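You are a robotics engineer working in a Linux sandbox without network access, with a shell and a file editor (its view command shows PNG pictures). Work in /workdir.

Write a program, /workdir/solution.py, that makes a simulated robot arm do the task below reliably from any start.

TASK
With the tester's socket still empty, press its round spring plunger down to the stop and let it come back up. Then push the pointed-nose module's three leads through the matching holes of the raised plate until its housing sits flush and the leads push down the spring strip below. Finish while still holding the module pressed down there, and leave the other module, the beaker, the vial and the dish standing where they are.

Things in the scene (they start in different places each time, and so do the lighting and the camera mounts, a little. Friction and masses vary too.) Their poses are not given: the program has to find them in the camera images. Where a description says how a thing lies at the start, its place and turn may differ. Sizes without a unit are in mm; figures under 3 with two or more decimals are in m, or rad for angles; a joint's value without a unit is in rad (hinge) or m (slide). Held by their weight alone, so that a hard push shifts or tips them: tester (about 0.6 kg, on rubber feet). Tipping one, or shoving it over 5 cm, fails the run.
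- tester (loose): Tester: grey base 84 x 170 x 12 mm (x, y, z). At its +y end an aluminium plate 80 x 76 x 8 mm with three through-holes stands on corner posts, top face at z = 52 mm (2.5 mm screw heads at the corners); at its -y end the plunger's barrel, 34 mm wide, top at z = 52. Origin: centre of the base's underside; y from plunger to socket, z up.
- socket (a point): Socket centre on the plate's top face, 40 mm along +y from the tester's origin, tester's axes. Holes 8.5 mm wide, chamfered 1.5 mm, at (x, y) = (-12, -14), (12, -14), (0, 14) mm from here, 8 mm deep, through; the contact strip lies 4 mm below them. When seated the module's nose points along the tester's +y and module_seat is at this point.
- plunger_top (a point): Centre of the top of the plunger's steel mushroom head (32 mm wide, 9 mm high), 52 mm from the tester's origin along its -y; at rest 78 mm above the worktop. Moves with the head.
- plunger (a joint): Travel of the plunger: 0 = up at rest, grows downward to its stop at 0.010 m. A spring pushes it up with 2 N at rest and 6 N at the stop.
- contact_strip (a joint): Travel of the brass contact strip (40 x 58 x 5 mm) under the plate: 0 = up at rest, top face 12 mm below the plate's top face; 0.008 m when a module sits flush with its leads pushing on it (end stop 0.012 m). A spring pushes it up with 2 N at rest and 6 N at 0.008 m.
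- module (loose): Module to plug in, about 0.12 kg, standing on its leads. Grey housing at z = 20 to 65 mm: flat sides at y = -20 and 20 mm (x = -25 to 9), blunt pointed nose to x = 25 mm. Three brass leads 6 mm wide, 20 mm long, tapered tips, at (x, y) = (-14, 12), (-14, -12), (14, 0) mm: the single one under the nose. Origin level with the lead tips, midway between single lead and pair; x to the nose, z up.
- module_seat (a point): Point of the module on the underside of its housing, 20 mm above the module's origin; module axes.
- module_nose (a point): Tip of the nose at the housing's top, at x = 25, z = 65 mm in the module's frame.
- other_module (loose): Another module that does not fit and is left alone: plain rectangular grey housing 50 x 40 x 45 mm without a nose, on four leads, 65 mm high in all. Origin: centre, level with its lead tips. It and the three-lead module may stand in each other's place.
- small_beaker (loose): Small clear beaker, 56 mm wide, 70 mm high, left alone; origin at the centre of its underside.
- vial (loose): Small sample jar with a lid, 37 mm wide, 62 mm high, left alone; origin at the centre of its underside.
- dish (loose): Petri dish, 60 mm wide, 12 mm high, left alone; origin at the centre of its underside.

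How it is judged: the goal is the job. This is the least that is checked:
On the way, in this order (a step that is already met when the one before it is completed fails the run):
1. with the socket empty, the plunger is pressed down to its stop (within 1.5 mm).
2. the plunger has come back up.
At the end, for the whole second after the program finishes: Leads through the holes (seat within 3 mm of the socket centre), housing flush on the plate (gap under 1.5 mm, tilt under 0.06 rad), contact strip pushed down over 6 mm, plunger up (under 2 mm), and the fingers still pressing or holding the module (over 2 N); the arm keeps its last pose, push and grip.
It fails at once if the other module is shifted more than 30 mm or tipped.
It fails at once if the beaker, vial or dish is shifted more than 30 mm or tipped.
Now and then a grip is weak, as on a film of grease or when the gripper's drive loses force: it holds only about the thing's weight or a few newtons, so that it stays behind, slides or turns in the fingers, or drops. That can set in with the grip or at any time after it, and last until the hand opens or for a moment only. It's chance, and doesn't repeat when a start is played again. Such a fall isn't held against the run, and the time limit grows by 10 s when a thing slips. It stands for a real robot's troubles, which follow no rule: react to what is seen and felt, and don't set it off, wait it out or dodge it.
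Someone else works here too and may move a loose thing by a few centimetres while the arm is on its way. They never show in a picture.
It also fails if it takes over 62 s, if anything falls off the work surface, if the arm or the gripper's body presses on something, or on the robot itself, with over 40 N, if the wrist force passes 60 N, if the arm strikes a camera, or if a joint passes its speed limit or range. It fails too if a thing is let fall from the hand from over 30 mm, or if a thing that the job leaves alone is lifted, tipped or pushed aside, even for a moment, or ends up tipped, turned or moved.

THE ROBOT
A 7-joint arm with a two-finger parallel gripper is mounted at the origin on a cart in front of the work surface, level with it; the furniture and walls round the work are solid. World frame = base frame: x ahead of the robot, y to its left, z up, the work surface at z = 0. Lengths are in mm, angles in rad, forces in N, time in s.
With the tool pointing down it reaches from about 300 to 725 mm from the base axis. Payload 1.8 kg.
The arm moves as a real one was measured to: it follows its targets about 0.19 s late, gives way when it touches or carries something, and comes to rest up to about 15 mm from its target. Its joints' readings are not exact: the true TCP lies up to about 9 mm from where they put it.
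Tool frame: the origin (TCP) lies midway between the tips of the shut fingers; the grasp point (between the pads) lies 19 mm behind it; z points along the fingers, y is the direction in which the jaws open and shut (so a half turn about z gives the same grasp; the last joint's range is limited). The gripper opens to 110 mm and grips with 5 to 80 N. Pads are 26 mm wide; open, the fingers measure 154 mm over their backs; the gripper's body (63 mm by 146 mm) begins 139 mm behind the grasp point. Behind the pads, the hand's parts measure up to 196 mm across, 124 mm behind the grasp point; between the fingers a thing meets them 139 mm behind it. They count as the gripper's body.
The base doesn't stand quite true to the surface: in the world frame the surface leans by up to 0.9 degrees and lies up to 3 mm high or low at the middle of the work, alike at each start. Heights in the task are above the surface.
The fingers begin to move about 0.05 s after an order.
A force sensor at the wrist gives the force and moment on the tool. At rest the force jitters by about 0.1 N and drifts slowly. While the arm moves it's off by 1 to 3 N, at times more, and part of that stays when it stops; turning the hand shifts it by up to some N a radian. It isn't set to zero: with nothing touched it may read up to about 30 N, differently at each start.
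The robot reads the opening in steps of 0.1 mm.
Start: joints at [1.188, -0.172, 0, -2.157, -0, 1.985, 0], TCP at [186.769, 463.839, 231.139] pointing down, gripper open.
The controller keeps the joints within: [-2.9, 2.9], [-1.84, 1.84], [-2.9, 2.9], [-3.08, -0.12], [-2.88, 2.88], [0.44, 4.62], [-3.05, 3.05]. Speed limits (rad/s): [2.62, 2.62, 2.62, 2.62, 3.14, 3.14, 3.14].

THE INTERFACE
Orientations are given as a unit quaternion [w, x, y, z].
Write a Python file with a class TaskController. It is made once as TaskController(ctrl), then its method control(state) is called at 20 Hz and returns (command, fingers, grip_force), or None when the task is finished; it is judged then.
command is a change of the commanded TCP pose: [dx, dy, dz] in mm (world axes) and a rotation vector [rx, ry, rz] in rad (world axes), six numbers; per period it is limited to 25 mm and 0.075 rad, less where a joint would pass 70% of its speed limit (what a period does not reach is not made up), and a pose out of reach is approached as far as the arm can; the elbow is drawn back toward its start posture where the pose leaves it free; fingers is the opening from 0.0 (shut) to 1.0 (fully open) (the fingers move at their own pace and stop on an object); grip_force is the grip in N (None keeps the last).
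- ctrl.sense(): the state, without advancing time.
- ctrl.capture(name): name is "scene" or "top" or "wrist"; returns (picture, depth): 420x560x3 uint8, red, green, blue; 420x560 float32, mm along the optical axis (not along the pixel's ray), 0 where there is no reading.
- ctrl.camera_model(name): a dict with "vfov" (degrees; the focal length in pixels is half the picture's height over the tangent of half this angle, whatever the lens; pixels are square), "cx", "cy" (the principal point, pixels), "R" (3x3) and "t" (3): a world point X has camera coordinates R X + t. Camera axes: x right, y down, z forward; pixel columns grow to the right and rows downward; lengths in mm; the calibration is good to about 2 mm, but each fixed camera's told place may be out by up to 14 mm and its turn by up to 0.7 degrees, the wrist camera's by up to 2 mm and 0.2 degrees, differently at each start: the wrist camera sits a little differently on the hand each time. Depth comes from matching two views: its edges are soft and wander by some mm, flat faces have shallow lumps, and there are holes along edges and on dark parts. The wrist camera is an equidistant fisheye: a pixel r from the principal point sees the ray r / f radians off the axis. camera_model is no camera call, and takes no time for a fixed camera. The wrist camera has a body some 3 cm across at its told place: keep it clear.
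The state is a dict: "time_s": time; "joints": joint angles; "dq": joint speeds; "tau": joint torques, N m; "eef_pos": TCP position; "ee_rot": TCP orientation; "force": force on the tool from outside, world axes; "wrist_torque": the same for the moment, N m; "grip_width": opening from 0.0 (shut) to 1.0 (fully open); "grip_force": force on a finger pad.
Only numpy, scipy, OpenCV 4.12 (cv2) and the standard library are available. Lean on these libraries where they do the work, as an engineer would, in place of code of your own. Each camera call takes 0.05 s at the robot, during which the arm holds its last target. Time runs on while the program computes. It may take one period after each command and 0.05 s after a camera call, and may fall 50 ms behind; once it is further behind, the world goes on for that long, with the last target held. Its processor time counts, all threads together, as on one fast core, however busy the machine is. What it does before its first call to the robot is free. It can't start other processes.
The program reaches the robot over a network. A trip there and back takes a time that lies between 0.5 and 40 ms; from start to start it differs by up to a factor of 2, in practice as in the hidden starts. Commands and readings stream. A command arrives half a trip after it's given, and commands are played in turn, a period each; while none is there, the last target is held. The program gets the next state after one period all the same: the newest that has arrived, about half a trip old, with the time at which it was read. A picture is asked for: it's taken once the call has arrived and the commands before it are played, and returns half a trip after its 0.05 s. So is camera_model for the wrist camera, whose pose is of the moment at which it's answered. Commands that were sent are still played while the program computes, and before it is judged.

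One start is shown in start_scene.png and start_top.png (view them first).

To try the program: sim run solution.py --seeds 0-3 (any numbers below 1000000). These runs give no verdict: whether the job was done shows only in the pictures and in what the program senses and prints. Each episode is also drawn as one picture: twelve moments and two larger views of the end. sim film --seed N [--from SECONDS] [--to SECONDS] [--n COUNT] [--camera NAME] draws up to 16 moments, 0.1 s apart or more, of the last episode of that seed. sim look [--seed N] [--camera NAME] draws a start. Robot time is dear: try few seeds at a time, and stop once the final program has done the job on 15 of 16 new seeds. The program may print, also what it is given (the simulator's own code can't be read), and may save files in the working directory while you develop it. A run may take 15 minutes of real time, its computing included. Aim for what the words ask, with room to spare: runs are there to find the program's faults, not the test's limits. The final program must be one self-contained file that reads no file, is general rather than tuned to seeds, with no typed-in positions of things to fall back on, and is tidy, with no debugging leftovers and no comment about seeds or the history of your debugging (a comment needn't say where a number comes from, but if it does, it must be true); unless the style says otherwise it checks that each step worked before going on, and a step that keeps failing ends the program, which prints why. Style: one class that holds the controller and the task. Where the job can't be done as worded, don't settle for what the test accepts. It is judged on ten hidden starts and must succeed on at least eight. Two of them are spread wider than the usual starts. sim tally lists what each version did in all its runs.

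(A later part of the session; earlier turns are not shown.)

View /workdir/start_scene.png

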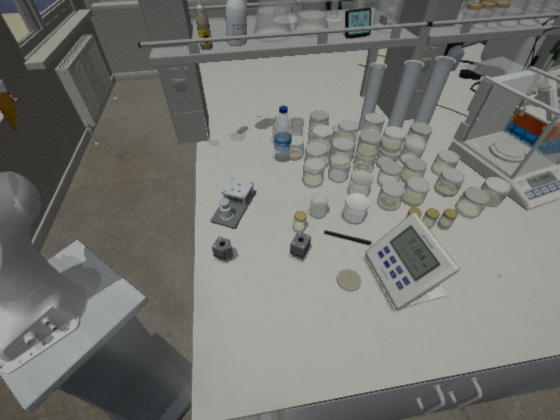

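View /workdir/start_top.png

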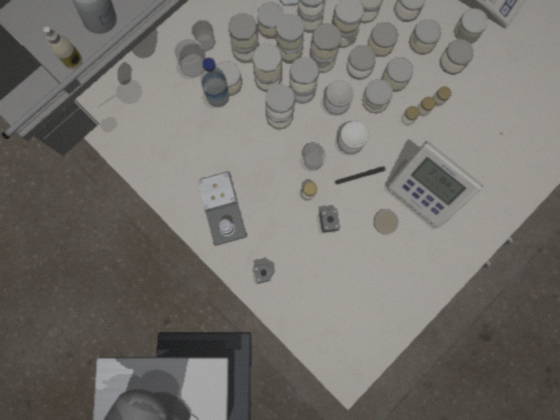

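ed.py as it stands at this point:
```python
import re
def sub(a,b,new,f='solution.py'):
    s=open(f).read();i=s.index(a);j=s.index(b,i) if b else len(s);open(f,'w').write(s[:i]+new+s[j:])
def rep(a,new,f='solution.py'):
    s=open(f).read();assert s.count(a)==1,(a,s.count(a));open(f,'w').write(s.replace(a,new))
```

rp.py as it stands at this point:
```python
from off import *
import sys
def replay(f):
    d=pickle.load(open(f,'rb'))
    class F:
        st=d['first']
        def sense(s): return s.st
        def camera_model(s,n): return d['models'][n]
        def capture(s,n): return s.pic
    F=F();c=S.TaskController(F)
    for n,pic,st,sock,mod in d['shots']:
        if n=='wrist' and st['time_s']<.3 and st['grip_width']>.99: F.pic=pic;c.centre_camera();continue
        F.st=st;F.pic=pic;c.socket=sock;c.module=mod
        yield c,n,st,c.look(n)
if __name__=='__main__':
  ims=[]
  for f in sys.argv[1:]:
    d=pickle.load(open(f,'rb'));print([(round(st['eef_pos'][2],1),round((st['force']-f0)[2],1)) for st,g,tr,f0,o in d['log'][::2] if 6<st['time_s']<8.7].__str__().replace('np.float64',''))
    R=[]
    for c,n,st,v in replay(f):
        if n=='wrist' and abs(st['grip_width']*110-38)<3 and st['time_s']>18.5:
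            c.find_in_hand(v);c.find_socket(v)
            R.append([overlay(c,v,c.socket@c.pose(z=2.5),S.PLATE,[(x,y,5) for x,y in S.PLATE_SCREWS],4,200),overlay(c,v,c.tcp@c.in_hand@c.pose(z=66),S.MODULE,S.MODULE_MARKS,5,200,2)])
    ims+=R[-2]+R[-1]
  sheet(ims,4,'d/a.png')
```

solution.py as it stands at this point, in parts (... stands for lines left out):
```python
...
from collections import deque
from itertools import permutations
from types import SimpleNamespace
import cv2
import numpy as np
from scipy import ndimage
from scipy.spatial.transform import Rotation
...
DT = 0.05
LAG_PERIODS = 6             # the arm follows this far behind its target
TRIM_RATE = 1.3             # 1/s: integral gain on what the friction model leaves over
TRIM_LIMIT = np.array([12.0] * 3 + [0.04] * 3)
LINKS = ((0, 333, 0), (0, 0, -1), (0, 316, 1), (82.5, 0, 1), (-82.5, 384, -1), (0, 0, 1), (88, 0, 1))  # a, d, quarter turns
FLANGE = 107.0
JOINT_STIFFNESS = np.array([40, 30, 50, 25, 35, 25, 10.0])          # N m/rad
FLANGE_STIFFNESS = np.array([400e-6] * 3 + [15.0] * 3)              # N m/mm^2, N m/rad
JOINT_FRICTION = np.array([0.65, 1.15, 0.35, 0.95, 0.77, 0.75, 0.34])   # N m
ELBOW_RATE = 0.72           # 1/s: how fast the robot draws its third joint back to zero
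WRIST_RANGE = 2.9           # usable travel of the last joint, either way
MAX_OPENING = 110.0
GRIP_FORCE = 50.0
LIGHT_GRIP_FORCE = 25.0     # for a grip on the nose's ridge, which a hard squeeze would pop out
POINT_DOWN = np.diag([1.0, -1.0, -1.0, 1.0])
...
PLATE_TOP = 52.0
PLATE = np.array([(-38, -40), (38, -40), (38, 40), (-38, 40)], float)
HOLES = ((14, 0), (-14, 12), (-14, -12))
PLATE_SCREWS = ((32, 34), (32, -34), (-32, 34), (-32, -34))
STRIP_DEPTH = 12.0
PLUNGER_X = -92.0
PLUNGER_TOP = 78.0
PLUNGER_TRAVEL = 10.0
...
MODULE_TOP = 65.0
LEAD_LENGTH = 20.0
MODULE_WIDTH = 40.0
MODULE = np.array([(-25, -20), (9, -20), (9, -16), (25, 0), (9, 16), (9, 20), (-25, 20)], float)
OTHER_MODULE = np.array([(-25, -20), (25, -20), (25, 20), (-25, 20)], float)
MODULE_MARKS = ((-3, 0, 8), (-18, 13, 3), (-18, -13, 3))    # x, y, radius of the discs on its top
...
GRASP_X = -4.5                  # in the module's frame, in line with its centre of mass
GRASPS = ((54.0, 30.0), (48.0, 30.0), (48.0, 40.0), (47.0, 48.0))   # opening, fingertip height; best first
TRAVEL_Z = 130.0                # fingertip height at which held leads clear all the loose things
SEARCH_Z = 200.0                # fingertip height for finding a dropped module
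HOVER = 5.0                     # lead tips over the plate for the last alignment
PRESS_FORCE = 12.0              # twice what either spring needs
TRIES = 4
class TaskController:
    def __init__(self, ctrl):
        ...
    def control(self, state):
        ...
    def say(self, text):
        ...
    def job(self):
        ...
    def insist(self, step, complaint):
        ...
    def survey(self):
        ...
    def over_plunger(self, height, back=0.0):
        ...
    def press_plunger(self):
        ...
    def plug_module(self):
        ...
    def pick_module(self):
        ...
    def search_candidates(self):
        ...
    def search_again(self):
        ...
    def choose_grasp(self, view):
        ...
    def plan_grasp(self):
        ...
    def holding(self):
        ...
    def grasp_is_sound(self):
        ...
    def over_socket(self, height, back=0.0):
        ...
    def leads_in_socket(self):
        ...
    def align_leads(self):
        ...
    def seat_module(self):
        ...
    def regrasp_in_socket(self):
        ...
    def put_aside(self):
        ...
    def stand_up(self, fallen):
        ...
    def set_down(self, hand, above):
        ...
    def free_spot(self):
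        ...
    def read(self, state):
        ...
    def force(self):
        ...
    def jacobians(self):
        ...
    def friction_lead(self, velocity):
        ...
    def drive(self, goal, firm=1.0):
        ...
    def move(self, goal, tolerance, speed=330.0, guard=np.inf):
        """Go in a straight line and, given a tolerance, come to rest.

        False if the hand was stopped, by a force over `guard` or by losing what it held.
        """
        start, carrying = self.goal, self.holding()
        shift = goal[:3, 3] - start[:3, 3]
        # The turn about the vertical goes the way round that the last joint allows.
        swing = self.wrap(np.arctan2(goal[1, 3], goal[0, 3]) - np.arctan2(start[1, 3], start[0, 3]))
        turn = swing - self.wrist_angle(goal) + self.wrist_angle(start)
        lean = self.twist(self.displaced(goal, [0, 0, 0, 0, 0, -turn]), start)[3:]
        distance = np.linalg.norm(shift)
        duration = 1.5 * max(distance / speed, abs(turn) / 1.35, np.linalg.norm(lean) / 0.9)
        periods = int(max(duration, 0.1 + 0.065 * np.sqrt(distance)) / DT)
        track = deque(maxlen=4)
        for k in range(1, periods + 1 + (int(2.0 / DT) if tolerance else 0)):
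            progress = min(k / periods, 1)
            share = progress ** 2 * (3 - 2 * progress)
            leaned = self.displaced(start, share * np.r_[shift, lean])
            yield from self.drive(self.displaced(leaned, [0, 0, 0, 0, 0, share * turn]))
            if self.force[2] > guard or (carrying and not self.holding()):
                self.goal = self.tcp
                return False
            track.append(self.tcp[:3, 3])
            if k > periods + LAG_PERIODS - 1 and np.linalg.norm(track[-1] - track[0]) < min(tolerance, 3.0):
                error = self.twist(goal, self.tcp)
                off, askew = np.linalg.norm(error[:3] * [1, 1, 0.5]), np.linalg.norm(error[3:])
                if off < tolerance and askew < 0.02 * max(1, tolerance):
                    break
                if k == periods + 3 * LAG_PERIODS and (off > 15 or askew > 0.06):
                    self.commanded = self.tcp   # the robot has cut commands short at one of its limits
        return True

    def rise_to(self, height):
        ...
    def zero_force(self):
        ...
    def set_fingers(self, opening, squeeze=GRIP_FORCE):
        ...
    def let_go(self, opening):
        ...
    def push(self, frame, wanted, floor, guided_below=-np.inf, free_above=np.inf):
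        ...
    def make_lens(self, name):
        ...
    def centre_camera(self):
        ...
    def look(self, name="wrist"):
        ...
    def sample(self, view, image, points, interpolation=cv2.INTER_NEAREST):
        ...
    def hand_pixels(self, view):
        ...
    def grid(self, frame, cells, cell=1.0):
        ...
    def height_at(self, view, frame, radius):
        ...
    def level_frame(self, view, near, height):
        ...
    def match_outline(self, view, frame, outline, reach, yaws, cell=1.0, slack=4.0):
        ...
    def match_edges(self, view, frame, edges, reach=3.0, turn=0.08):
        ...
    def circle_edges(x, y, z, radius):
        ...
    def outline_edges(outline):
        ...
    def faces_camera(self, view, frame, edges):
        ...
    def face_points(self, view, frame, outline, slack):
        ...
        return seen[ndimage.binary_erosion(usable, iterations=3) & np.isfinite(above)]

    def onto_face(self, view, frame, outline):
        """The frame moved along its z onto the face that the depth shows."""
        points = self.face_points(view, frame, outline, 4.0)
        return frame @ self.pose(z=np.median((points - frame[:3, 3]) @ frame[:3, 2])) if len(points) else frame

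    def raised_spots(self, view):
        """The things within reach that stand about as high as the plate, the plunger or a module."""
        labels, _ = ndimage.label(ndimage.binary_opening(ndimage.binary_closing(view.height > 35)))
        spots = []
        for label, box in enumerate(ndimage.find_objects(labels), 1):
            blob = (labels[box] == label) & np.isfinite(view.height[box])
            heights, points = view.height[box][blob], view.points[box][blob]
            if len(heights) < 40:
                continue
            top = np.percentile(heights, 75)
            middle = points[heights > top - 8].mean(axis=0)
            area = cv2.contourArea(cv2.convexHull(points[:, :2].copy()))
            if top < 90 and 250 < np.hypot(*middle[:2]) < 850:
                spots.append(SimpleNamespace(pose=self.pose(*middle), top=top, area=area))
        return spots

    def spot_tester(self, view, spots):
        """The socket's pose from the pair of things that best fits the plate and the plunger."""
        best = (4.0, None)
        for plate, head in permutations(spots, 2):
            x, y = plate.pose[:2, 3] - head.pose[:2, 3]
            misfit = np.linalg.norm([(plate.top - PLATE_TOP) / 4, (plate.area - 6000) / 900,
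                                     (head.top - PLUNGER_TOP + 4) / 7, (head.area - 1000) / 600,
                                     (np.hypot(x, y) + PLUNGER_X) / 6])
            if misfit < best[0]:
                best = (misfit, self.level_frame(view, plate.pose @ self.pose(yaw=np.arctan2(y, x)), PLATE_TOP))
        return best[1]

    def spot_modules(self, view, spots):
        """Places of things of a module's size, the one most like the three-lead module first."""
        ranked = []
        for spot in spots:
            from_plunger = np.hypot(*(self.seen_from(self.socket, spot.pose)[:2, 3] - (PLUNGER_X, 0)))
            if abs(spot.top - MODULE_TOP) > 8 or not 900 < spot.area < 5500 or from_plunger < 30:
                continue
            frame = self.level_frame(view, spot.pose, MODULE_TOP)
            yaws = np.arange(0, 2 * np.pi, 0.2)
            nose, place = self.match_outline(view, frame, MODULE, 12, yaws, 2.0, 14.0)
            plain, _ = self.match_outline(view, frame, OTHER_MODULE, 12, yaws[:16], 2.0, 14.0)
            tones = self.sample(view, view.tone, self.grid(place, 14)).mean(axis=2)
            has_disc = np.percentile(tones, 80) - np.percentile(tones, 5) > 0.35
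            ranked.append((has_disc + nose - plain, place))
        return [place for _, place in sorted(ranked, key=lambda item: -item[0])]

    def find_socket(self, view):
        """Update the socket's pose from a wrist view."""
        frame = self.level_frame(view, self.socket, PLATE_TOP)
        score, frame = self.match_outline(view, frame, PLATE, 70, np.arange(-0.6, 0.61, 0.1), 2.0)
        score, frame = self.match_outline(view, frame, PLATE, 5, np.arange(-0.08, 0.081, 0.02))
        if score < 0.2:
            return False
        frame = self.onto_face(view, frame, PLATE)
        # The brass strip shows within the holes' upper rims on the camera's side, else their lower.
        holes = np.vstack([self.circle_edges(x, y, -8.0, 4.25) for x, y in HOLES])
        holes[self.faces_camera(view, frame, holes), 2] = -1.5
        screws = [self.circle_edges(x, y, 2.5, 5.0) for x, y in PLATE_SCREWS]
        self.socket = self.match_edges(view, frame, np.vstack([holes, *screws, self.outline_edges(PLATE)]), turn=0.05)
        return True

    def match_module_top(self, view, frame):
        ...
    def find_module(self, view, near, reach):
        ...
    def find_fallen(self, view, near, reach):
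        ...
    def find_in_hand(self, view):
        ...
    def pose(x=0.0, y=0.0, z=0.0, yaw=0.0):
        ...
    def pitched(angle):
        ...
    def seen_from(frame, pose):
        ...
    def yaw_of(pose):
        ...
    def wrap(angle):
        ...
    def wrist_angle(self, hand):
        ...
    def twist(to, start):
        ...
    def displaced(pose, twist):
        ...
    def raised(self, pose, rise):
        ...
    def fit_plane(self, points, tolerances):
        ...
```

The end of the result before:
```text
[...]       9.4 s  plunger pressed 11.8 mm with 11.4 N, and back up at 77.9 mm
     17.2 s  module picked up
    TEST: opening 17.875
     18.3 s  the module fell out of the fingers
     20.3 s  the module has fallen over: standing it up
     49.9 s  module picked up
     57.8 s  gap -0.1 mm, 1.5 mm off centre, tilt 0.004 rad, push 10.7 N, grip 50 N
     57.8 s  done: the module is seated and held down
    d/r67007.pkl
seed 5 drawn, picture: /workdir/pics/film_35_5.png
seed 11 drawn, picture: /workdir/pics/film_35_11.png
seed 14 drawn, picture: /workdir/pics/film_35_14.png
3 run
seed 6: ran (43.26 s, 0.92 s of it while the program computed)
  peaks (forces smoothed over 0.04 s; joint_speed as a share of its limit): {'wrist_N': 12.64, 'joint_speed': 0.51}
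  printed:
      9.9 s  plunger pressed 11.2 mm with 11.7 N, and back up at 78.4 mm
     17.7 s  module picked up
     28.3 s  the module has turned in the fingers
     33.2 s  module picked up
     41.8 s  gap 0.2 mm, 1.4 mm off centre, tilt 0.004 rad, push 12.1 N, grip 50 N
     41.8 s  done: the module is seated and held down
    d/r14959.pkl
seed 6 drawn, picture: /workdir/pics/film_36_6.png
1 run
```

```bash
cd /workdir; cat > e8.py <<'E'
from ed import *
sub("    def raised_spots","    def spot_tester",'''    def raised_spots(self, view):
        """The things within reach that stand about as high as the plate, the plunger or a module.

        Slicing at several heights parts neighbours whose soft edges run together.
        """
        spots = []
        for low, high in ((35, np.inf), (PLATE_TOP - 7, PLATE_TOP + 7), (MODULE_TOP - 9, 90)):
            layer = ndimage.binary_closing((view.height > low) & (view.height < high))
            labels, _ = ndimage.label(ndimage.binary_opening(layer, iterations=2))
            for label, box in enumerate(ndimage.find_objects(labels), 1):
                blob = (labels[box] == label) & np.isfinite(view.height[box])
                heights, points = view.height[box][blob], view.points[box][blob]
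                if len(heights) < 40:
                    continue
                top = np.percentile(heights, 75)
                middle = points[heights > top - 8].mean(axis=0)
                area = cv2.contourArea(cv2.convexHull(points[:, :2].copy()))
                if top < 90 and 250 < np.hypot(*middle[:2]) < 810:
                    spots.append(SimpleNamespace(pose=self.pose(*middle), top=top, area=area))
        return spots

''')
rep('''from_plunger < 30:
                continue
''','''from_plunger < 30:
                continue
            if any(np.linalg.norm(place[:2, 3] - spot.pose[:2, 3]) < 20 for _, place in ranked):
                continue
''')
rep("key=lambda item: -item[0])]","key=lambda item: -item[0])[:3]]")
rep("        track = deque(maxlen=4)\n","        track, caught_up = deque(maxlen=4), False\n")
sub("                if k == periods + 3","        return True\n\n    def rise_to",'''                if not caught_up and k > periods + 2 * LAG_PERIODS and (off > 15 or askew > 0.06):
                    # The robot has cut commands short at one of its limits.
                    self.commanded, caught_up = self.tcp, True
''')
E
python3 e8.py; cat > mg.py <<'E'
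from rp import *
T=S.TaskController;mo=T.match_outline;sc=[]
def m(s,*a,**k):
    r=mo(s,*a,**k);sc.append(r[0]);return r
T.match_outline=m
for f in sorted(glob.glob('d/r*.pkl')):
    A=[];B=[];mod=None
    for c,n,st,v in replay(f):
        if n=='top':
            sp=c.raised_spots(v);c.socket=c.spot_tester(v,sp);top=(c.socket[:2,3],round(c.yaw_of(c.socket),2),[p[:2,3].round() for p in c.spot_modules(v,sp)]);continue
        if mod is None and c.module is not None: mod=c.module[:2,3].round()
        if abs(st['grip_width']*110-37.7)<1.5:
            c.find_in_hand(v);A.append(sc[-1])
            if np.linalg.norm(c.tcp[:2,3]-c.socket[:2,3])<50:c.find_socket(v);B.append(sc[-1])
    print(f,'hand %.2f plate %.2f'%(min(A,default=9),min(B,default=9)),top,mod)
E
python3 mg.py | sed 's/array//g;s/np.float64//'; cat solution.py
```

```text
d/r14959.pkl hand 0.94 plate 0.38 (([ 662.06, -148.89]), (0.26), [([ 385., -265.]), ([ 471., -401.]), ([ 605., -358.])]) [ 388. -267.]
d/r64031.pkl hand 0.92 plate 0.35 (([ 661.12, -202.13]), (0.14), [([ 527., -316.]), ([ 425., -220.])]) [ 504. -361.]
d/r67007.pkl hand 0.93 plate 0.37 (([611.89, -15.79]), (0.66), [([ 518., -176.]), ([ 507., -417.])]) [ 519. -198.]
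d/r71165.pkl hand 0.92 plate 0.40 (([ 677.14, -144.56]), (0.01), [([ 412., -300.]), ([ 424., -191.]), ([ 601., -362.])]) [ 417. -317.]
d/r73506.pkl hand 0.91 plate 0.38 (([612.97, -34.22]), (0.57), [([ 406., -195.]), ([ 497., -425.])]) [ 376. -220.]
d/r74976.pkl hand 0.92 plate 0.39 (([ 641.95, -166.92]), (0.72), [([ 503., -348.]), ([ 417., -208.]), ([ 575., -422.])]) [ 518. -374.]
d/r75180.pkl hand 0.93 plate 0.36 (([ 623.29, -182.91]), (0.02), [([ 356., -294.]), ([ 470., -409.])]) [ 358. -308.]
d/r75785.pkl hand 0.91 plate 0.36 (([ 651.51, -200.69]), (0.03), [([ 458., -467.]), ([ 462., -202.]), ([ 570., -394.])]) [ 454. -477.]
d/r77102.pkl hand 0.94 plate 0.30 (([697.84, -70.43]), (-0.02), [([ 431., -390.]), ([ 390., -245.]), ([ 550., -419.])]) [ 440. -405.]
d/r80663.pkl hand 0.93 plate 9.00 (([ 674.43, -185.75]), (0.15), [([ 448., -376.]), ([ 503., -327.]), ([ 581., -346.])]) [ 455. -383.]
d/r8341.pkl hand 0.90 plate 0.38 (([582.05, -92.13]), (0.2), [([ 375., -331.]), ([ 450., -219.])]) [ 377. -348.]
d/r89860.pkl hand 0.91 plate 0.33 (([ 602.88, -110.83]), (0.46), [([ 464., -535.]), ([ 420., -236.])]) [ 452. -512.]
d/r89912.pkl hand 0.91 plate 0.37 (([ 562.68, -116.62]), (0.6), [([ 361., -346.]), ([ 464., -404.]), ([ 567., -407.])]) [ 370. -337.]
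d/r91858.pkl hand 0.92 plate 0.38 (([ 639.31, -254.43]), (0.12), [([ 412., -288.]), ([ 419., -402.]), ([ 596., -417.])]) [ 418. -298.]
d/r92912.pkl hand 0.91 plate 0.37 (([ 569.72, -262.15]), (0.01), [([ 374., -273.]), ([ 474., -398.]), ([ 588., -409.])]) [ 390. -283.]
d/r99986.pkl hand 0.91 plate 0.36 (([ 643.49, -134.42]), (0.12), [([ 533., -312.]), ([ 416., -236.]), ([ 599., -354.])]) [ 541. -328.]
"""Press the tester's plunger, then plug the pointed-nose module into its socket and hold it down.

The top camera gives rough places and the wrist camera every pose that is acted on. The last
alignment uses single pictures that show both the held module and the plate, so that the errors of
the arm and of the camera mount cancel. Contacts are made under the wrist force sensor.

Poses are 4x4 matrices in mm. The socket's frame has x along the tester's +y, as the seated module.
"""
from collections import deque
from itertools import permutations
from types import SimpleNamespace

import cv2
import numpy as np
from scipy import ndimage
from scipy.spatial.transform import Rotation

# The robot
DT = 0.05
LAG_PERIODS = 6             # the arm follows this far behind its target
TRIM_RATE = 1.3             # 1/s: integral gain on what the friction model leaves over
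TRIM_LIMIT = np.array([12.0] * 3 + [0.04] * 3)
LINKS = ((0, 333, 0), (0, 0, -1), (0, 316, 1), (82.5, 0, 1), (-82.5, 384, -1), (0, 0, 1), (88, 0, 1))  # a, d, quarter turns
FLANGE = 107.0
JOINT_STIFFNESS = np.array([40, 30, 50, 25, 35, 25, 10.0])          # N m/rad
FLANGE_STIFFNESS = np.array([400e-6] * 3 + [15.0] * 3)              # N m/mm^2, N m/rad
JOINT_FRICTION = np.array([0.65, 1.15, 0.35, 0.95, 0.77, 0.75, 0.34])   # N m
ELBOW_RATE = 0.72           # 1/s: how fast the robot draws its third joint back to zero
WRIST_RANGE = 2.9           # usable travel of the last joint, either way
MAX_OPENING = 110.0
GRIP_FORCE = 50.0
LIGHT_GRIP_FORCE = 25.0     # for a grip on the nose's ridge, which a hard squeeze would pop out
POINT_DOWN = np.diag([1.0, -1.0, -1.0, 1.0])

# The tester
PLATE_TOP = 52.0
PLATE = np.array([(-38, -40), (38, -40), (38, 40), (-38, 40)], float)
HOLES = ((14, 0), (-14, 12), (-14, -12))
PLATE_SCREWS = ((32, 34), (32, -34), (-32, 34), (-32, -34))
STRIP_DEPTH = 12.0
PLUNGER_X = -92.0
PLUNGER_TOP = 78.0
PLUNGER_TRAVEL = 10.0

# The modules
MODULE_TOP = 65.0
LEAD_LENGTH = 20.0
MODULE_WIDTH = 40.0
MODULE = np.array([(-25, -20), (9, -20), (9, -16), (25, 0), (9, 16), (9, 20), (-25, 20)], float)
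OTHER_MODULE = np.array([(-25, -20), (25, -20), (25, 20), (-25, 20)], float)
MODULE_MARKS = ((-3, 0, 8), (-18, 13, 3), (-18, -13, 3))    # x, y, radius of the discs on its top

# The job
GRASP_X = -4.5                  # in the module's frame, in line with its centre of mass
GRASPS = ((54.0, 30.0), (48.0, 30.0), (48.0, 40.0), (47.0, 48.0))   # opening, fingertip height; best first
TRAVEL_Z = 130.0                # fingertip height at which held leads clear all the loose things
SEARCH_Z = 200.0                # fingertip height for finding a dropped module
HOVER = 5.0                     # lead tips over the plate for the last alignment
PRESS_FORCE = 12.0              # twice what either spring needs
TRIES = 4


class TaskController:
    def __init__(self, ctrl):
        self.ctrl = ctrl
        self.read(ctrl.sense())
        self.goal = self.commanded = self.tcp
        self.recent_goals = deque([self.goal], maxlen=LAG_PERIODS + 1)
        self.trim = self.lead = np.zeros(6)
        self.opening, self.squeeze = MAX_OPENING, GRIP_FORCE
        self.force_zero = self.state["force"]
        self.lenses = {name: self.make_lens(name) for name in ("top", "wrist")}
        self.camera_on_hand = self.seen_from(self.tcp, self.lenses["wrist"].pose)
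        self.overview = None        # the top camera's view of the start
        self.candidates = []        # places where the module may stand
        self.socket = None
        self.module = None          # where the module last stood, or left the hand
        self.in_hand = None         # the module's pose in the tool frame
        self.grasp_z = GRASPS[0][1]
        self.steps = self.job()

    def control(self, state):
        self.read(state)
        try:
            command = next(self.steps)
        except StopIteration:
            return None
        except RuntimeError as reason:
            self.say(f"giving up: {reason}")
            return None
        return command, self.opening / MAX_OPENING, self.squeeze

    def say(self, text):
        print(f"{self.state['time_s']:5.1f} s  {text}")

    # ------------------------------------------------------------------ the job

    def job(self):
        self.centre_camera()
        self.survey()
        yield from self.insist(self.press_plunger, "the plunger could not be pressed")
        yield from self.insist(self.plug_module, "the module could not be seated")
        self.say("done: the module is seated and held down")

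    def insist(self, step, complaint):
        """Repeat a step until it reports no trouble."""
        for _ in range(TRIES):
            trouble = yield from step()
            if trouble is None:
                return
            self.say(trouble)
        raise RuntimeError(complaint)

    def survey(self):
        """Rough poses of the socket and of the likely modules, from the top camera."""
        for _ in range(TRIES):
            self.overview = self.look("top")
            spots = self.raised_spots(self.overview)
            self.socket = self.spot_tester(self.overview, spots)
            if self.socket is not None:
                self.candidates = self.spot_modules(self.overview, spots)
                if self.candidates:
                    return
        raise RuntimeError("the top camera does not show the tester and a module")

    # ------------------------------------------------------------------ the plunger

    def over_plunger(self, height, back=0.0):
        return self.socket @ self.pose(PLUNGER_X - back, 0, height - PLATE_TOP) @ POINT_DOWN

    def press_plunger(self):
        self.opening = 0.0
        yield from self.move(self.over_plunger(TRAVEL_Z), 6.0)
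        for _ in range(TRIES):
            if not self.find_socket(self.look()):
                return "the plate is not in sight"
            miss = self.twist(self.over_plunger(PLUNGER_TOP + 14), self.tcp)
            if np.linalg.norm(miss[:3]) < 4:
                break
            yield from self.move(self.over_plunger(PLUNGER_TOP + 14), 1.5)
        else:
            return "the hand does not come to rest over the plunger"
        yield from self.zero_force()
        stop = PLUNGER_TOP - PLUNGER_TRAVEL - PLATE_TOP
        stroke = yield from self.push(self.socket, PRESS_FORCE, floor=stop - 6)
        force = self.force[2]
        yield from self.move(self.over_plunger(TRAVEL_Z, back=30), 8.0)
        if force < 0.75 * PRESS_FORCE or stroke < PLUNGER_TRAVEL - 1.5:
            return f"the plunger's stop was not felt ({force:.1f} N after {stroke:.1f} mm)"
        view = self.look()
        self.find_socket(view)
        top = self.height_at(view, self.socket @ self.pose(PLUNGER_X, 0, PLUNGER_TOP - PLATE_TOP), 7)
        if not abs(top - PLUNGER_TOP) < 2.0:
            return f"the plunger is not seen back up (top at {top:.1f} mm)"
        self.say(f"plunger pressed {stroke:.1f} mm with {force:.1f} N, and back up at {top:.1f} mm")
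        return None

    # ------------------------------------------------------------------ picking the module

    def plug_module(self):
        if not self.holding():
            yield from self.insist(self.pick_module, "the module could not be picked up")
        trouble = yield from self.align_leads()
        if trouble is None:
            trouble = yield from self.seat_module()
        return trouble

    def pick_module(self):
        self.opening = GRASPS[0][0]
        view = yield from (self.search_candidates() if self.module is None else self.search_again())
        if view is None:
            return "the three-lead module is not seen standing"
        opening, self.grasp_z = self.choose_grasp(view)
        grasp, skew = self.plan_grasp()
        for _ in range(TRIES):
            self.opening = opening + MODULE_WIDTH * skew
            yield from self.move(self.raised(grasp, MODULE_TOP + 14 - self.grasp_z), 1.5)
            if not self.find_module(self.look(), self.module, 60):
                return "the module is gone from under the hand"
            grasp, skew = self.plan_grasp()
            miss = self.twist(grasp, self.tcp)
            if np.hypot(*miss[:2]) < 3.5 and abs(miss[5]) < 0.08:
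                break
        else:
            return "the hand does not come to rest over the module"
        yield from self.zero_force()
        if (yield from self.move(grasp, 1.5, speed=70, guard=7.0)):
            yield from self.set_fingers(0.0)
            self.in_hand = self.seen_from(self.tcp, self.module)
            if self.holding():
                yield from self.move(self.raised(grasp, 18), 8.0, speed=80)
            if self.holding() and self.find_in_hand(self.look()) and self.grasp_is_sound():
                self.say("module picked up")
                return None
            if self.holding():
                yield from self.push(grasp @ POINT_DOWN, 4.0, floor=0.0)
            yield from self.let_go(opening)
        yield from self.rise_to(TRAVEL_Z + self.module[2, 3])
        return "the module did not come up in a sound grip"

    def search_candidates(self):
        """Visit the likely places until a view shows the module with the nose."""
        for place in self.candidates:
            x, y = place[:2, 3]
            yield from self.move(self.pose(x, y, TRAVEL_Z, np.arctan2(y, x)) @ self.pose(-35) @ POINT_DOWN, 10.0)
            view = self.look()
            if self.find_module(view, place, 75):
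                return view
        return None

    def search_again(self):
        """Look round where the module was last. If it has fallen over, stand it up."""
        last = self.pose(*self.module[:2, 3], 0, self.yaw_of(self.goal))
        yield from self.move(self.raised(self.goal, max(TRAVEL_Z - self.goal[2, 3], 0)), 8.0)
        view = self.look()
        if self.find_module(view, last, 40):
            return view
        for place in (last, last @ self.pose(-100)):
            yield from self.move(place @ self.pose(-70, 0, SEARCH_Z) @ POINT_DOWN, 8.0)
            view = self.look()
            if self.find_module(view, place, 130):
                return view
            fallen = self.find_fallen(view, place, 170)
            if fallen is not None:
                yield from self.stand_up(fallen)
                view = self.look()
                return view if self.find_module(view, self.module, 40) else None
        return None

    def choose_grasp(self, view):
        """The opening and the depth at which the wedge-shaped fingers clear the neighbours."""
        x, y, z = cv2.transform(view.points, np.linalg.inv(self.module)[:3]).transpose(2, 0, 1)
        side = abs(y)
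        itself = (abs(x) < 26) & (side < MODULE_WIDTH / 2 + 1) & (z > LEAD_LENGTH)
        others = ~(self.hand_pixels(view) | ndimage.binary_dilation(itself, iterations=7))
        beside = others & (abs(x - GRASP_X) < 17) & (side < 80)
        margins = []
        for opening, tips in GRASPS:
            near = beside & (z > tips - 3)
            room = np.sort(side[near] - opening / 2 - np.minimum(6 + 0.45 * (z[near] - tips), 40))
            margins.append(min(room[5], 4.0) if len(room) > 5 else 4.0)
        return GRASPS[int(np.argmax(margins))]

    def plan_grasp(self):
        """The grasp across the flat sides, and how far the last joint's range turns it off square."""
        grasp = self.module @ self.pose(GRASP_X, 0, self.grasp_z)
        wrist, present = self.wrist_angle(grasp), self.wrist_angle(self.goal)
        if abs(wrist - present) > 2 * WRIST_RANGE - 0.1:
            wrist += 2 * np.pi * np.sign(present)
        skew = wrist - np.clip(wrist, -WRIST_RANGE, WRIST_RANGE)
        return grasp @ self.pose(yaw=skew) @ POINT_DOWN, abs(skew)

    def holding(self):
        return self.opening == 0 and 28 < self.state["grip_width"] * MAX_OPENING < 62

    def grasp_is_sound(self):
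        slid = np.linalg.inv(self.in_hand)[2, 3] - self.grasp_z
        return abs(slid) < 6 and abs(self.in_hand[2, 0]) < 0.12 and self.state["grip_force"] > GRIP_FORCE / 2

    # ------------------------------------------------------------------ plugging it in

    def over_socket(self, height, back=0.0):
        """The hand's pose that puts the lead tips this high over their holes."""
        return self.socket @ self.pose(-back, 0, height) @ np.linalg.inv(self.in_hand)

    def leads_in_socket(self):
        return self.seen_from(self.socket, self.tcp @ self.in_hand)

    def align_leads(self):
        if np.hypot(*self.leads_in_socket()[:2, 3]) > 15:
            clear = TRAVEL_Z - GRASPS[0][1] - PLATE_TOP
            yield from self.rise_to(self.over_socket(clear)[2, 3])
            if self.holding():
                yield from self.move(self.over_socket(clear, back=30), 8.0)
        else:
            yield from self.move(self.over_socket(HOVER), 1.5, speed=120)
        for attempt in range(2 * TRIES):
            if not self.holding():
                self.module = self.tcp @ self.in_hand
< truncated lines 296-621 >
...at are hidden count for nothing.

        Returns a score, near 1 for a whole face of this outline, and the face's pose.
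        """
        half = int((np.linalg.norm(outline, axis=1).max() + 8) / cell)
        shifts = int(reach / cell)
        seen = self.sample(view, view.points, self.grid(frame, half + shifts, cell))
        above = (seen - frame[:3, 3]) @ frame[:3, 2]
        on_face = (abs(above) < slack).astype(np.float32)
        evidence = on_face - 2 * (above < -slack).astype(np.float32)
        best = (-np.inf, None)
        for yaw in yaws:
            corners = outline @ self.pose(yaw=yaw)[:2, :2].T / cell + half
            face = np.zeros((2 * half + 1,) * 2, np.uint8)
            cv2.fillPoly(face, [np.round(corners * 16).astype(np.int32)], 1, shift=4)
            inside = cv2.erode(face, np.ones((3, 3))).astype(np.float32)
            rim = (cv2.dilate(face, np.ones((2 * int(6 / cell) + 1,) * 2)) - face).astype(np.float32)
            scores = (cv2.matchTemplate(evidence, inside, cv2.TM_CCORR)
                      - cv2.matchTemplate(on_face, rim, cv2.TM_CCORR)) / inside.sum()
            _, score, _, peak = cv2.minMaxLoc(scores)
            if score > best[0]:
                best = (score, frame @ self.pose(*(np.array(peak) - shifts) * cell, 0, yaw))
        return best

    def match_edges(self, view, frame, edges, reach=3.0, turn=0.08):
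        """Shift and turn a frame in its plane until a model's edges lie on the picture's.

        `edges` has a row x, y, z, normal x, normal y for each point of the model.
        """
        for reach, turn in ((reach, turn), (reach / 4, turn / 4)):
            points = edges[:, :3] @ frame[:3, :3].T + frame[:3, 3]
            across = np.arange(-40, 41) * 0.2
            lines = points[:, None] + across[:, None] * (edges[:, 3:] @ frame[:3, :2].T)[:, None]
            above = (self.sample(view, view.points, lines[:, 25:56:5]) - points[:, None]) @ frame[:3, 2]
            hidden = (above > np.maximum(0, -edges[:, 2:3]) + 8).any(axis=1)
            tone = self.sample(view, view.tone, lines, cv2.INTER_CUBIC)
            slope = np.nan_to_num(np.linalg.norm(np.gradient(tone, 0.2, axis=1), axis=2))
            strength = slope / (0.06 + slope.max(axis=1, keepdims=True))
            strength[hidden] = 0
            steps = np.linspace(-1, 1, 11)
            trials = np.stack(np.meshgrid(steps * reach, steps * reach, steps * turn), -1).reshape(-1, 3)
            lever = edges[:, 0] * edges[:, 4] - edges[:, 1] * edges[:, 3]
            index = np.clip(trials @ np.vstack([edges[:, 3:].T, lever]) / 0.2 + 40, 0, 80).astype(np.float32)
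            rows = np.broadcast_to(np.arange(len(edges), dtype=np.float32), index.shape).copy()
            scores = cv2.remap(strength.astype(np.float32), index, rows, cv2.INTER_LINEAR).sum(axis=1)
            x, y, yaw = trials[scores.argmax()]
            frame = frame @ self.pose(x, y, 0, yaw)
        return frame

    @staticmethod
    def circle_edges(x, y, z, radius):
        angles = np.linspace(0, 2 * np.pi, int(4 * radius) + 4, endpoint=False)
        normals = np.column_stack([np.cos(angles), np.sin(angles)])
        return np.column_stack([normals * radius + (x, y), np.full(len(angles), z), normals])

    @staticmethod
    def outline_edges(outline):
        rows = []
        for a, b in zip(outline, np.roll(outline, -1, axis=0)):
            length = np.linalg.norm(b - a)
            normal = np.array([b[1] - a[1], a[0] - b[0]]) / length
            rows += [np.r_[a + (b - a) * s / length, 0, normal] for s in np.arange(3, length - 2, 2.5)]
        return np.array(rows)

    def faces_camera(self, view, frame, edges):
        camera = self.seen_from(frame, view.camera)[:2, 3]
        return np.sum((camera - edges[:, :2]) * edges[:, 3:], axis=1) > 0

    def face_points(self, view, frame, outline, slack):
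        """The depth readings from a face, away from its soft edges."""
        spots = self.grid(np.eye(4), 40)[..., :2]
        face = cv2.fillPoly(np.zeros(spots.shape[:2], np.uint8), [(outline + 40).astype(np.int32)], 1)
        seen = self.sample(view, view.points, self.grid(frame, 40))
        above = (seen - frame[:3, 3]) @ frame[:3, 2]
        usable = (face > 0) & ~(abs(above) > slack)
        return seen[ndimage.binary_erosion(usable, iterations=3) & np.isfinite(above)]

    def onto_face(self, view, frame, outline):
        """The frame moved along its z onto the face that the depth shows."""
        points = self.face_points(view, frame, outline, 4.0)
        return frame @ self.pose(z=np.median((points - frame[:3, 3]) @ frame[:3, 2])) if len(points) else frame

    def raised_spots(self, view):
        """The things within reach that stand about as high as the plate, the plunger or a module.

        Slicing at several heights parts neighbours whose soft edges run together.
        """
        spots = []
        for low, high in ((35, np.inf), (PLATE_TOP - 7, PLATE_TOP + 7), (MODULE_TOP - 9, 90)):
            layer = ndimage.binary_closing((view.height > low) & (view.height < high))
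            labels, _ = ndimage.label(ndimage.binary_opening(layer, iterations=2))
            for label, box in enumerate(ndimage.find_objects(labels), 1):
                blob = (labels[box] == label) & np.isfinite(view.height[box])
                heights, points = view.height[box][blob], view.points[box][blob]
                if len(heights) < 40:
                    continue
                top = np.percentile(heights, 75)
                middle = points[heights > top - 8].mean(axis=0)
                area = cv2.contourArea(cv2.convexHull(points[:, :2].copy()))
                if top < 90 and 250 < np.hypot(*middle[:2]) < 810:
                    spots.append(SimpleNamespace(pose=self.pose(*middle), top=top, area=area))
        return spots

    def spot_tester(self, view, spots):
        """The socket's pose from the pair of things that best fits the plate and the plunger."""
        best = (4.0, None)
        for plate, head in permutations(spots, 2):
            x, y = plate.pose[:2, 3] - head.pose[:2, 3]
            misfit = np.linalg.norm([(plate.top - PLATE_TOP) / 4, (plate.area - 6000) / 900,
                                     (head.top - PLUNGER_TOP + 4) / 7, (head.area - 1000) / 600,
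                                     (np.hypot(x, y) + PLUNGER_X) / 6])
            if misfit < best[0]:
                best = (misfit, self.level_frame(view, plate.pose @ self.pose(yaw=np.arctan2(y, x)), PLATE_TOP))
        return best[1]

    def spot_modules(self, view, spots):
        """Places of things of a module's size, the one most like the three-lead module first."""
        ranked = []
        for spot in spots:
            from_plunger = np.hypot(*(self.seen_from(self.socket, spot.pose)[:2, 3] - (PLUNGER_X, 0)))
            if abs(spot.top - MODULE_TOP) > 8 or not 900 < spot.area < 5500 or from_plunger < 30:
                continue
            if any(np.linalg.norm(place[:2, 3] - spot.pose[:2, 3]) < 20 for _, place in ranked):
                continue
            frame = self.level_frame(view, spot.pose, MODULE_TOP)
            yaws = np.arange(0, 2 * np.pi, 0.2)
            nose, place = self.match_outline(view, frame, MODULE, 12, yaws, 2.0, 14.0)
            plain, _ = self.match_outline(view, frame, OTHER_MODULE, 12, yaws[:16], 2.0, 14.0)
            tones = self.sample(view, view.tone, self.grid(place, 14)).mean(axis=2)
            has_disc = np.percentile(tones, 80) - np.percentile(tones, 5) > 0.35
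            ranked.append((has_disc + nose - plain, place))
        return [place for _, place in sorted(ranked, key=lambda item: -item[0])[:3]]

    def find_socket(self, view):
        """Update the socket's pose from a wrist view."""
        frame = self.level_frame(view, self.socket, PLATE_TOP)
        score, frame = self.match_outline(view, frame, PLATE, 70, np.arange(-0.6, 0.61, 0.1), 2.0)
        score, frame = self.match_outline(view, frame, PLATE, 5, np.arange(-0.08, 0.081, 0.02))
        if score < 0.2:
            return False
        frame = self.onto_face(view, frame, PLATE)
        # The brass strip shows within the holes' upper rims on the camera's side, else their lower.
        holes = np.vstack([self.circle_edges(x, y, -8.0, 4.25) for x, y in HOLES])
        holes[self.faces_camera(view, frame, holes), 2] = -1.5
        screws = [self.circle_edges(x, y, 2.5, 5.0) for x, y in PLATE_SCREWS]
        self.socket = self.match_edges(view, frame, np.vstack([holes, *screws, self.outline_edges(PLATE)]), turn=0.05)
        return True

    def match_module_top(self, view, frame):
        """Refine the pose of the module's top face on its discs and the housing's silhouette."""
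        silhouette = self.outline_edges(MODULE)
        silhouette[self.faces_camera(view, frame, silhouette), 2] = LEAD_LENGTH - MODULE_TOP
        marks = [self.circle_edges(x, y, 1.0, radius) for x, y, radius in MODULE_MARKS]
        return self.match_edges(view, frame, np.vstack([silhouette, *marks]), turn=0.1)

    def find_module(self, view, near, reach):
        """Update the pose of the module where it stands: on the worktop, in the socket or on the plate."""
        for level in (0.0, PLATE_TOP - STRIP_DEPTH, PLATE_TOP):
            frame = self.level_frame(view, near, level + MODULE_TOP)
            _, frame = self.match_outline(view, frame, MODULE, reach, np.arange(0, 2 * np.pi, 0.17), 2.0, 6.0)
            frame = self.onto_face(view, frame, MODULE)
            nose, top = self.match_outline(view, frame, MODULE, 5, np.arange(-0.2, 0.21, 0.04))
            plain, _ = self.match_outline(view, frame, OTHER_MODULE, 8, np.arange(0, np.pi, 0.08))
            if nose > max(0.55, plain + 0.2):
                top = self.match_module_top(view, self.onto_face(view, top, MODULE))
                self.module = top @ self.pose(z=-MODULE_TOP)
                return True
        return False

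    def find_fallen(self, view, near, reach):
        """A module lying on the worktop or the plate. Its frame has x from the leads to the top."""
        red, green, blue = view.colour.astype(np.float32).transpose(2, 0, 1)
        brass = (red - blue > 0.13 * (red + green + blue + 10)) & ~self.hand_pixels(view)
        around = np.linalg.norm(view.points[..., :2] - near[:2, 3], axis=2) < reach + 40
        x, y, z = cv2.transform(view.points, np.linalg.inv(self.socket)[:3]).transpose(2, 0, 1)
        tester = (np.hypot(x - PLUNGER_X, y) < 24) | ((np.maximum(abs(x), abs(y)) < 46) & (z < 6))
        loose = around & ~tester & ~brass & ~self.hand_pixels(view)
        for level in (0.0, PLATE_TOP):
            solid = loose & (view.height > level + 17)
            labels, count = ndimage.label(ndimage.binary_opening(ndimage.binary_closing(solid), iterations=3))
            for label in range(1, count + 1):
                blob = (labels == label) & solid
                middling, height = np.percentile(view.height[blob], (60, 95)) - level
                centre, sides, angle = cv2.minAreaRect(view.points[blob][:, :2].copy())
                if not (34 < height < 68 and middling < 56 and min(sides) > 35 and max(sides) < 68):
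                    continue
                beside = view.points[brass & (view.height < level + height)]
                for quarter in range(4):
                    frame = self.level_frame(view, self.pose(*centre, 0, np.radians(angle + 90 * quarter)), level)
                    x, y, _ = ((beside - frame[:3, 3]) @ frame[:3, :3]).T
                    if np.sum((x < -26) & (x > -48) & (abs(y) < 24)) > 25:
                        return SimpleNamespace(pose=frame, width=sides[1 - quarter % 2], height=height)
        return None

    def find_in_hand(self, view):
        """Update the module's pose in the hand. The jaws leave it free only to slide and to pitch."""
        local = cv2.transform(view.points[::2, ::2], np.linalg.inv(self.tcp)[:3]).reshape(-1, 3)
        local = local[(abs(local[:, 0]) < 35) & (abs(local[:, 1]) < 13) & (local[:, 2] > -60) & (local[:, 2] < 5)]
        if len(local) < 60:
            return False
        top = self.tcp @ self.pose(0, 0, np.median(local[:, 2])) @ POINT_DOWN
        for slack in (8.0, 3.0, 2.5):
            points = self.face_points(view, top, MODULE, slack)
            if len(points) < 100:
                return False
            face = self.fit_plane((points - self.tcp[:3, 3]) @ self.tcp[:3, :3], (slack, 2, 1.5))
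            pitch = np.arctan2(face[0, 2], face[2, 2])
            top = self.tcp @ self.pose(*face[:3, 3]) @ self.pitched(pitch) @ POINT_DOWN
            score, top = self.match_outline(view, top, MODULE, 20, [0.0])
        if score < 0.45:
            return False
        self.in_hand = self.seen_from(self.tcp, self.match_module_top(view, top)) @ self.pose(z=-MODULE_TOP)
        return True

    # ------------------------------------------------------------------ geometry

    @staticmethod
    def pose(x=0.0, y=0.0, z=0.0, yaw=0.0):
        c, s = np.cos(yaw), np.sin(yaw)
        return np.array([[c, -s, 0, x], [s, c, 0, y], [0, 0, 1, z], [0, 0, 0, 1.0]])

    @staticmethod
    def pitched(angle):
        c, s = np.cos(angle), np.sin(angle)
        return np.array([[c, 0, s, 0], [0, 1, 0, 0], [-s, 0, c, 0], [0, 0, 0, 1.0]])

    @staticmethod
    def seen_from(frame, pose):
        return np.linalg.solve(frame, pose)

    @staticmethod
    def yaw_of(pose):
        return np.arctan2(pose[1, 0], pose[0, 0])

    @staticmethod
    def wrap(angle):
        return (angle + np.pi) % (2 * np.pi) - np.pi

    def wrist_angle(self, hand):
        """About where the last joint stands for this pose of the hand."""
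        return self.wrap(np.arctan2(hand[1, 3], hand[0, 3]) - self.yaw_of(hand))

    @staticmethod
    def twist(to, start):
        """The shift and the rotation vector, in world axes, from one pose to another."""
        turn = Rotation.from_matrix(to[:3, :3] @ start[:3, :3].T).as_rotvec()
        return np.r_[to[:3, 3] - start[:3, 3], turn]

    @staticmethod
    def displaced(pose, twist):
        moved = pose.copy()
        moved[:3, :3] = Rotation.from_rotvec(twist[3:]).as_matrix() @ pose[:3, :3]
        moved[:3, 3] += twist[:3]
        return moved

    def raised(self, pose, rise):
        return self.pose(z=rise) @ pose

    def fit_plane(self, points, tolerances):
        """A frame on the roughly level plane that holds most of the points."""
        middle = np.median(points, axis=0).astype(float)
        terms = np.column_stack([points[:, :2] - middle[:2], np.ones(len(points))])
        plane = np.array([0, 0, middle[2]])
        for tolerance in tolerances:
            near = abs(terms @ plane - points[:, 2]) < tolerance
            plane = np.linalg.lstsq(terms[near], points[near, 2], rcond=None)[0]
        return self.displaced(self.pose(*middle[:2], plane[2]), [0, 0, 0, np.arctan(plane[1]), -np.arctan(plane[0]), 0])
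```

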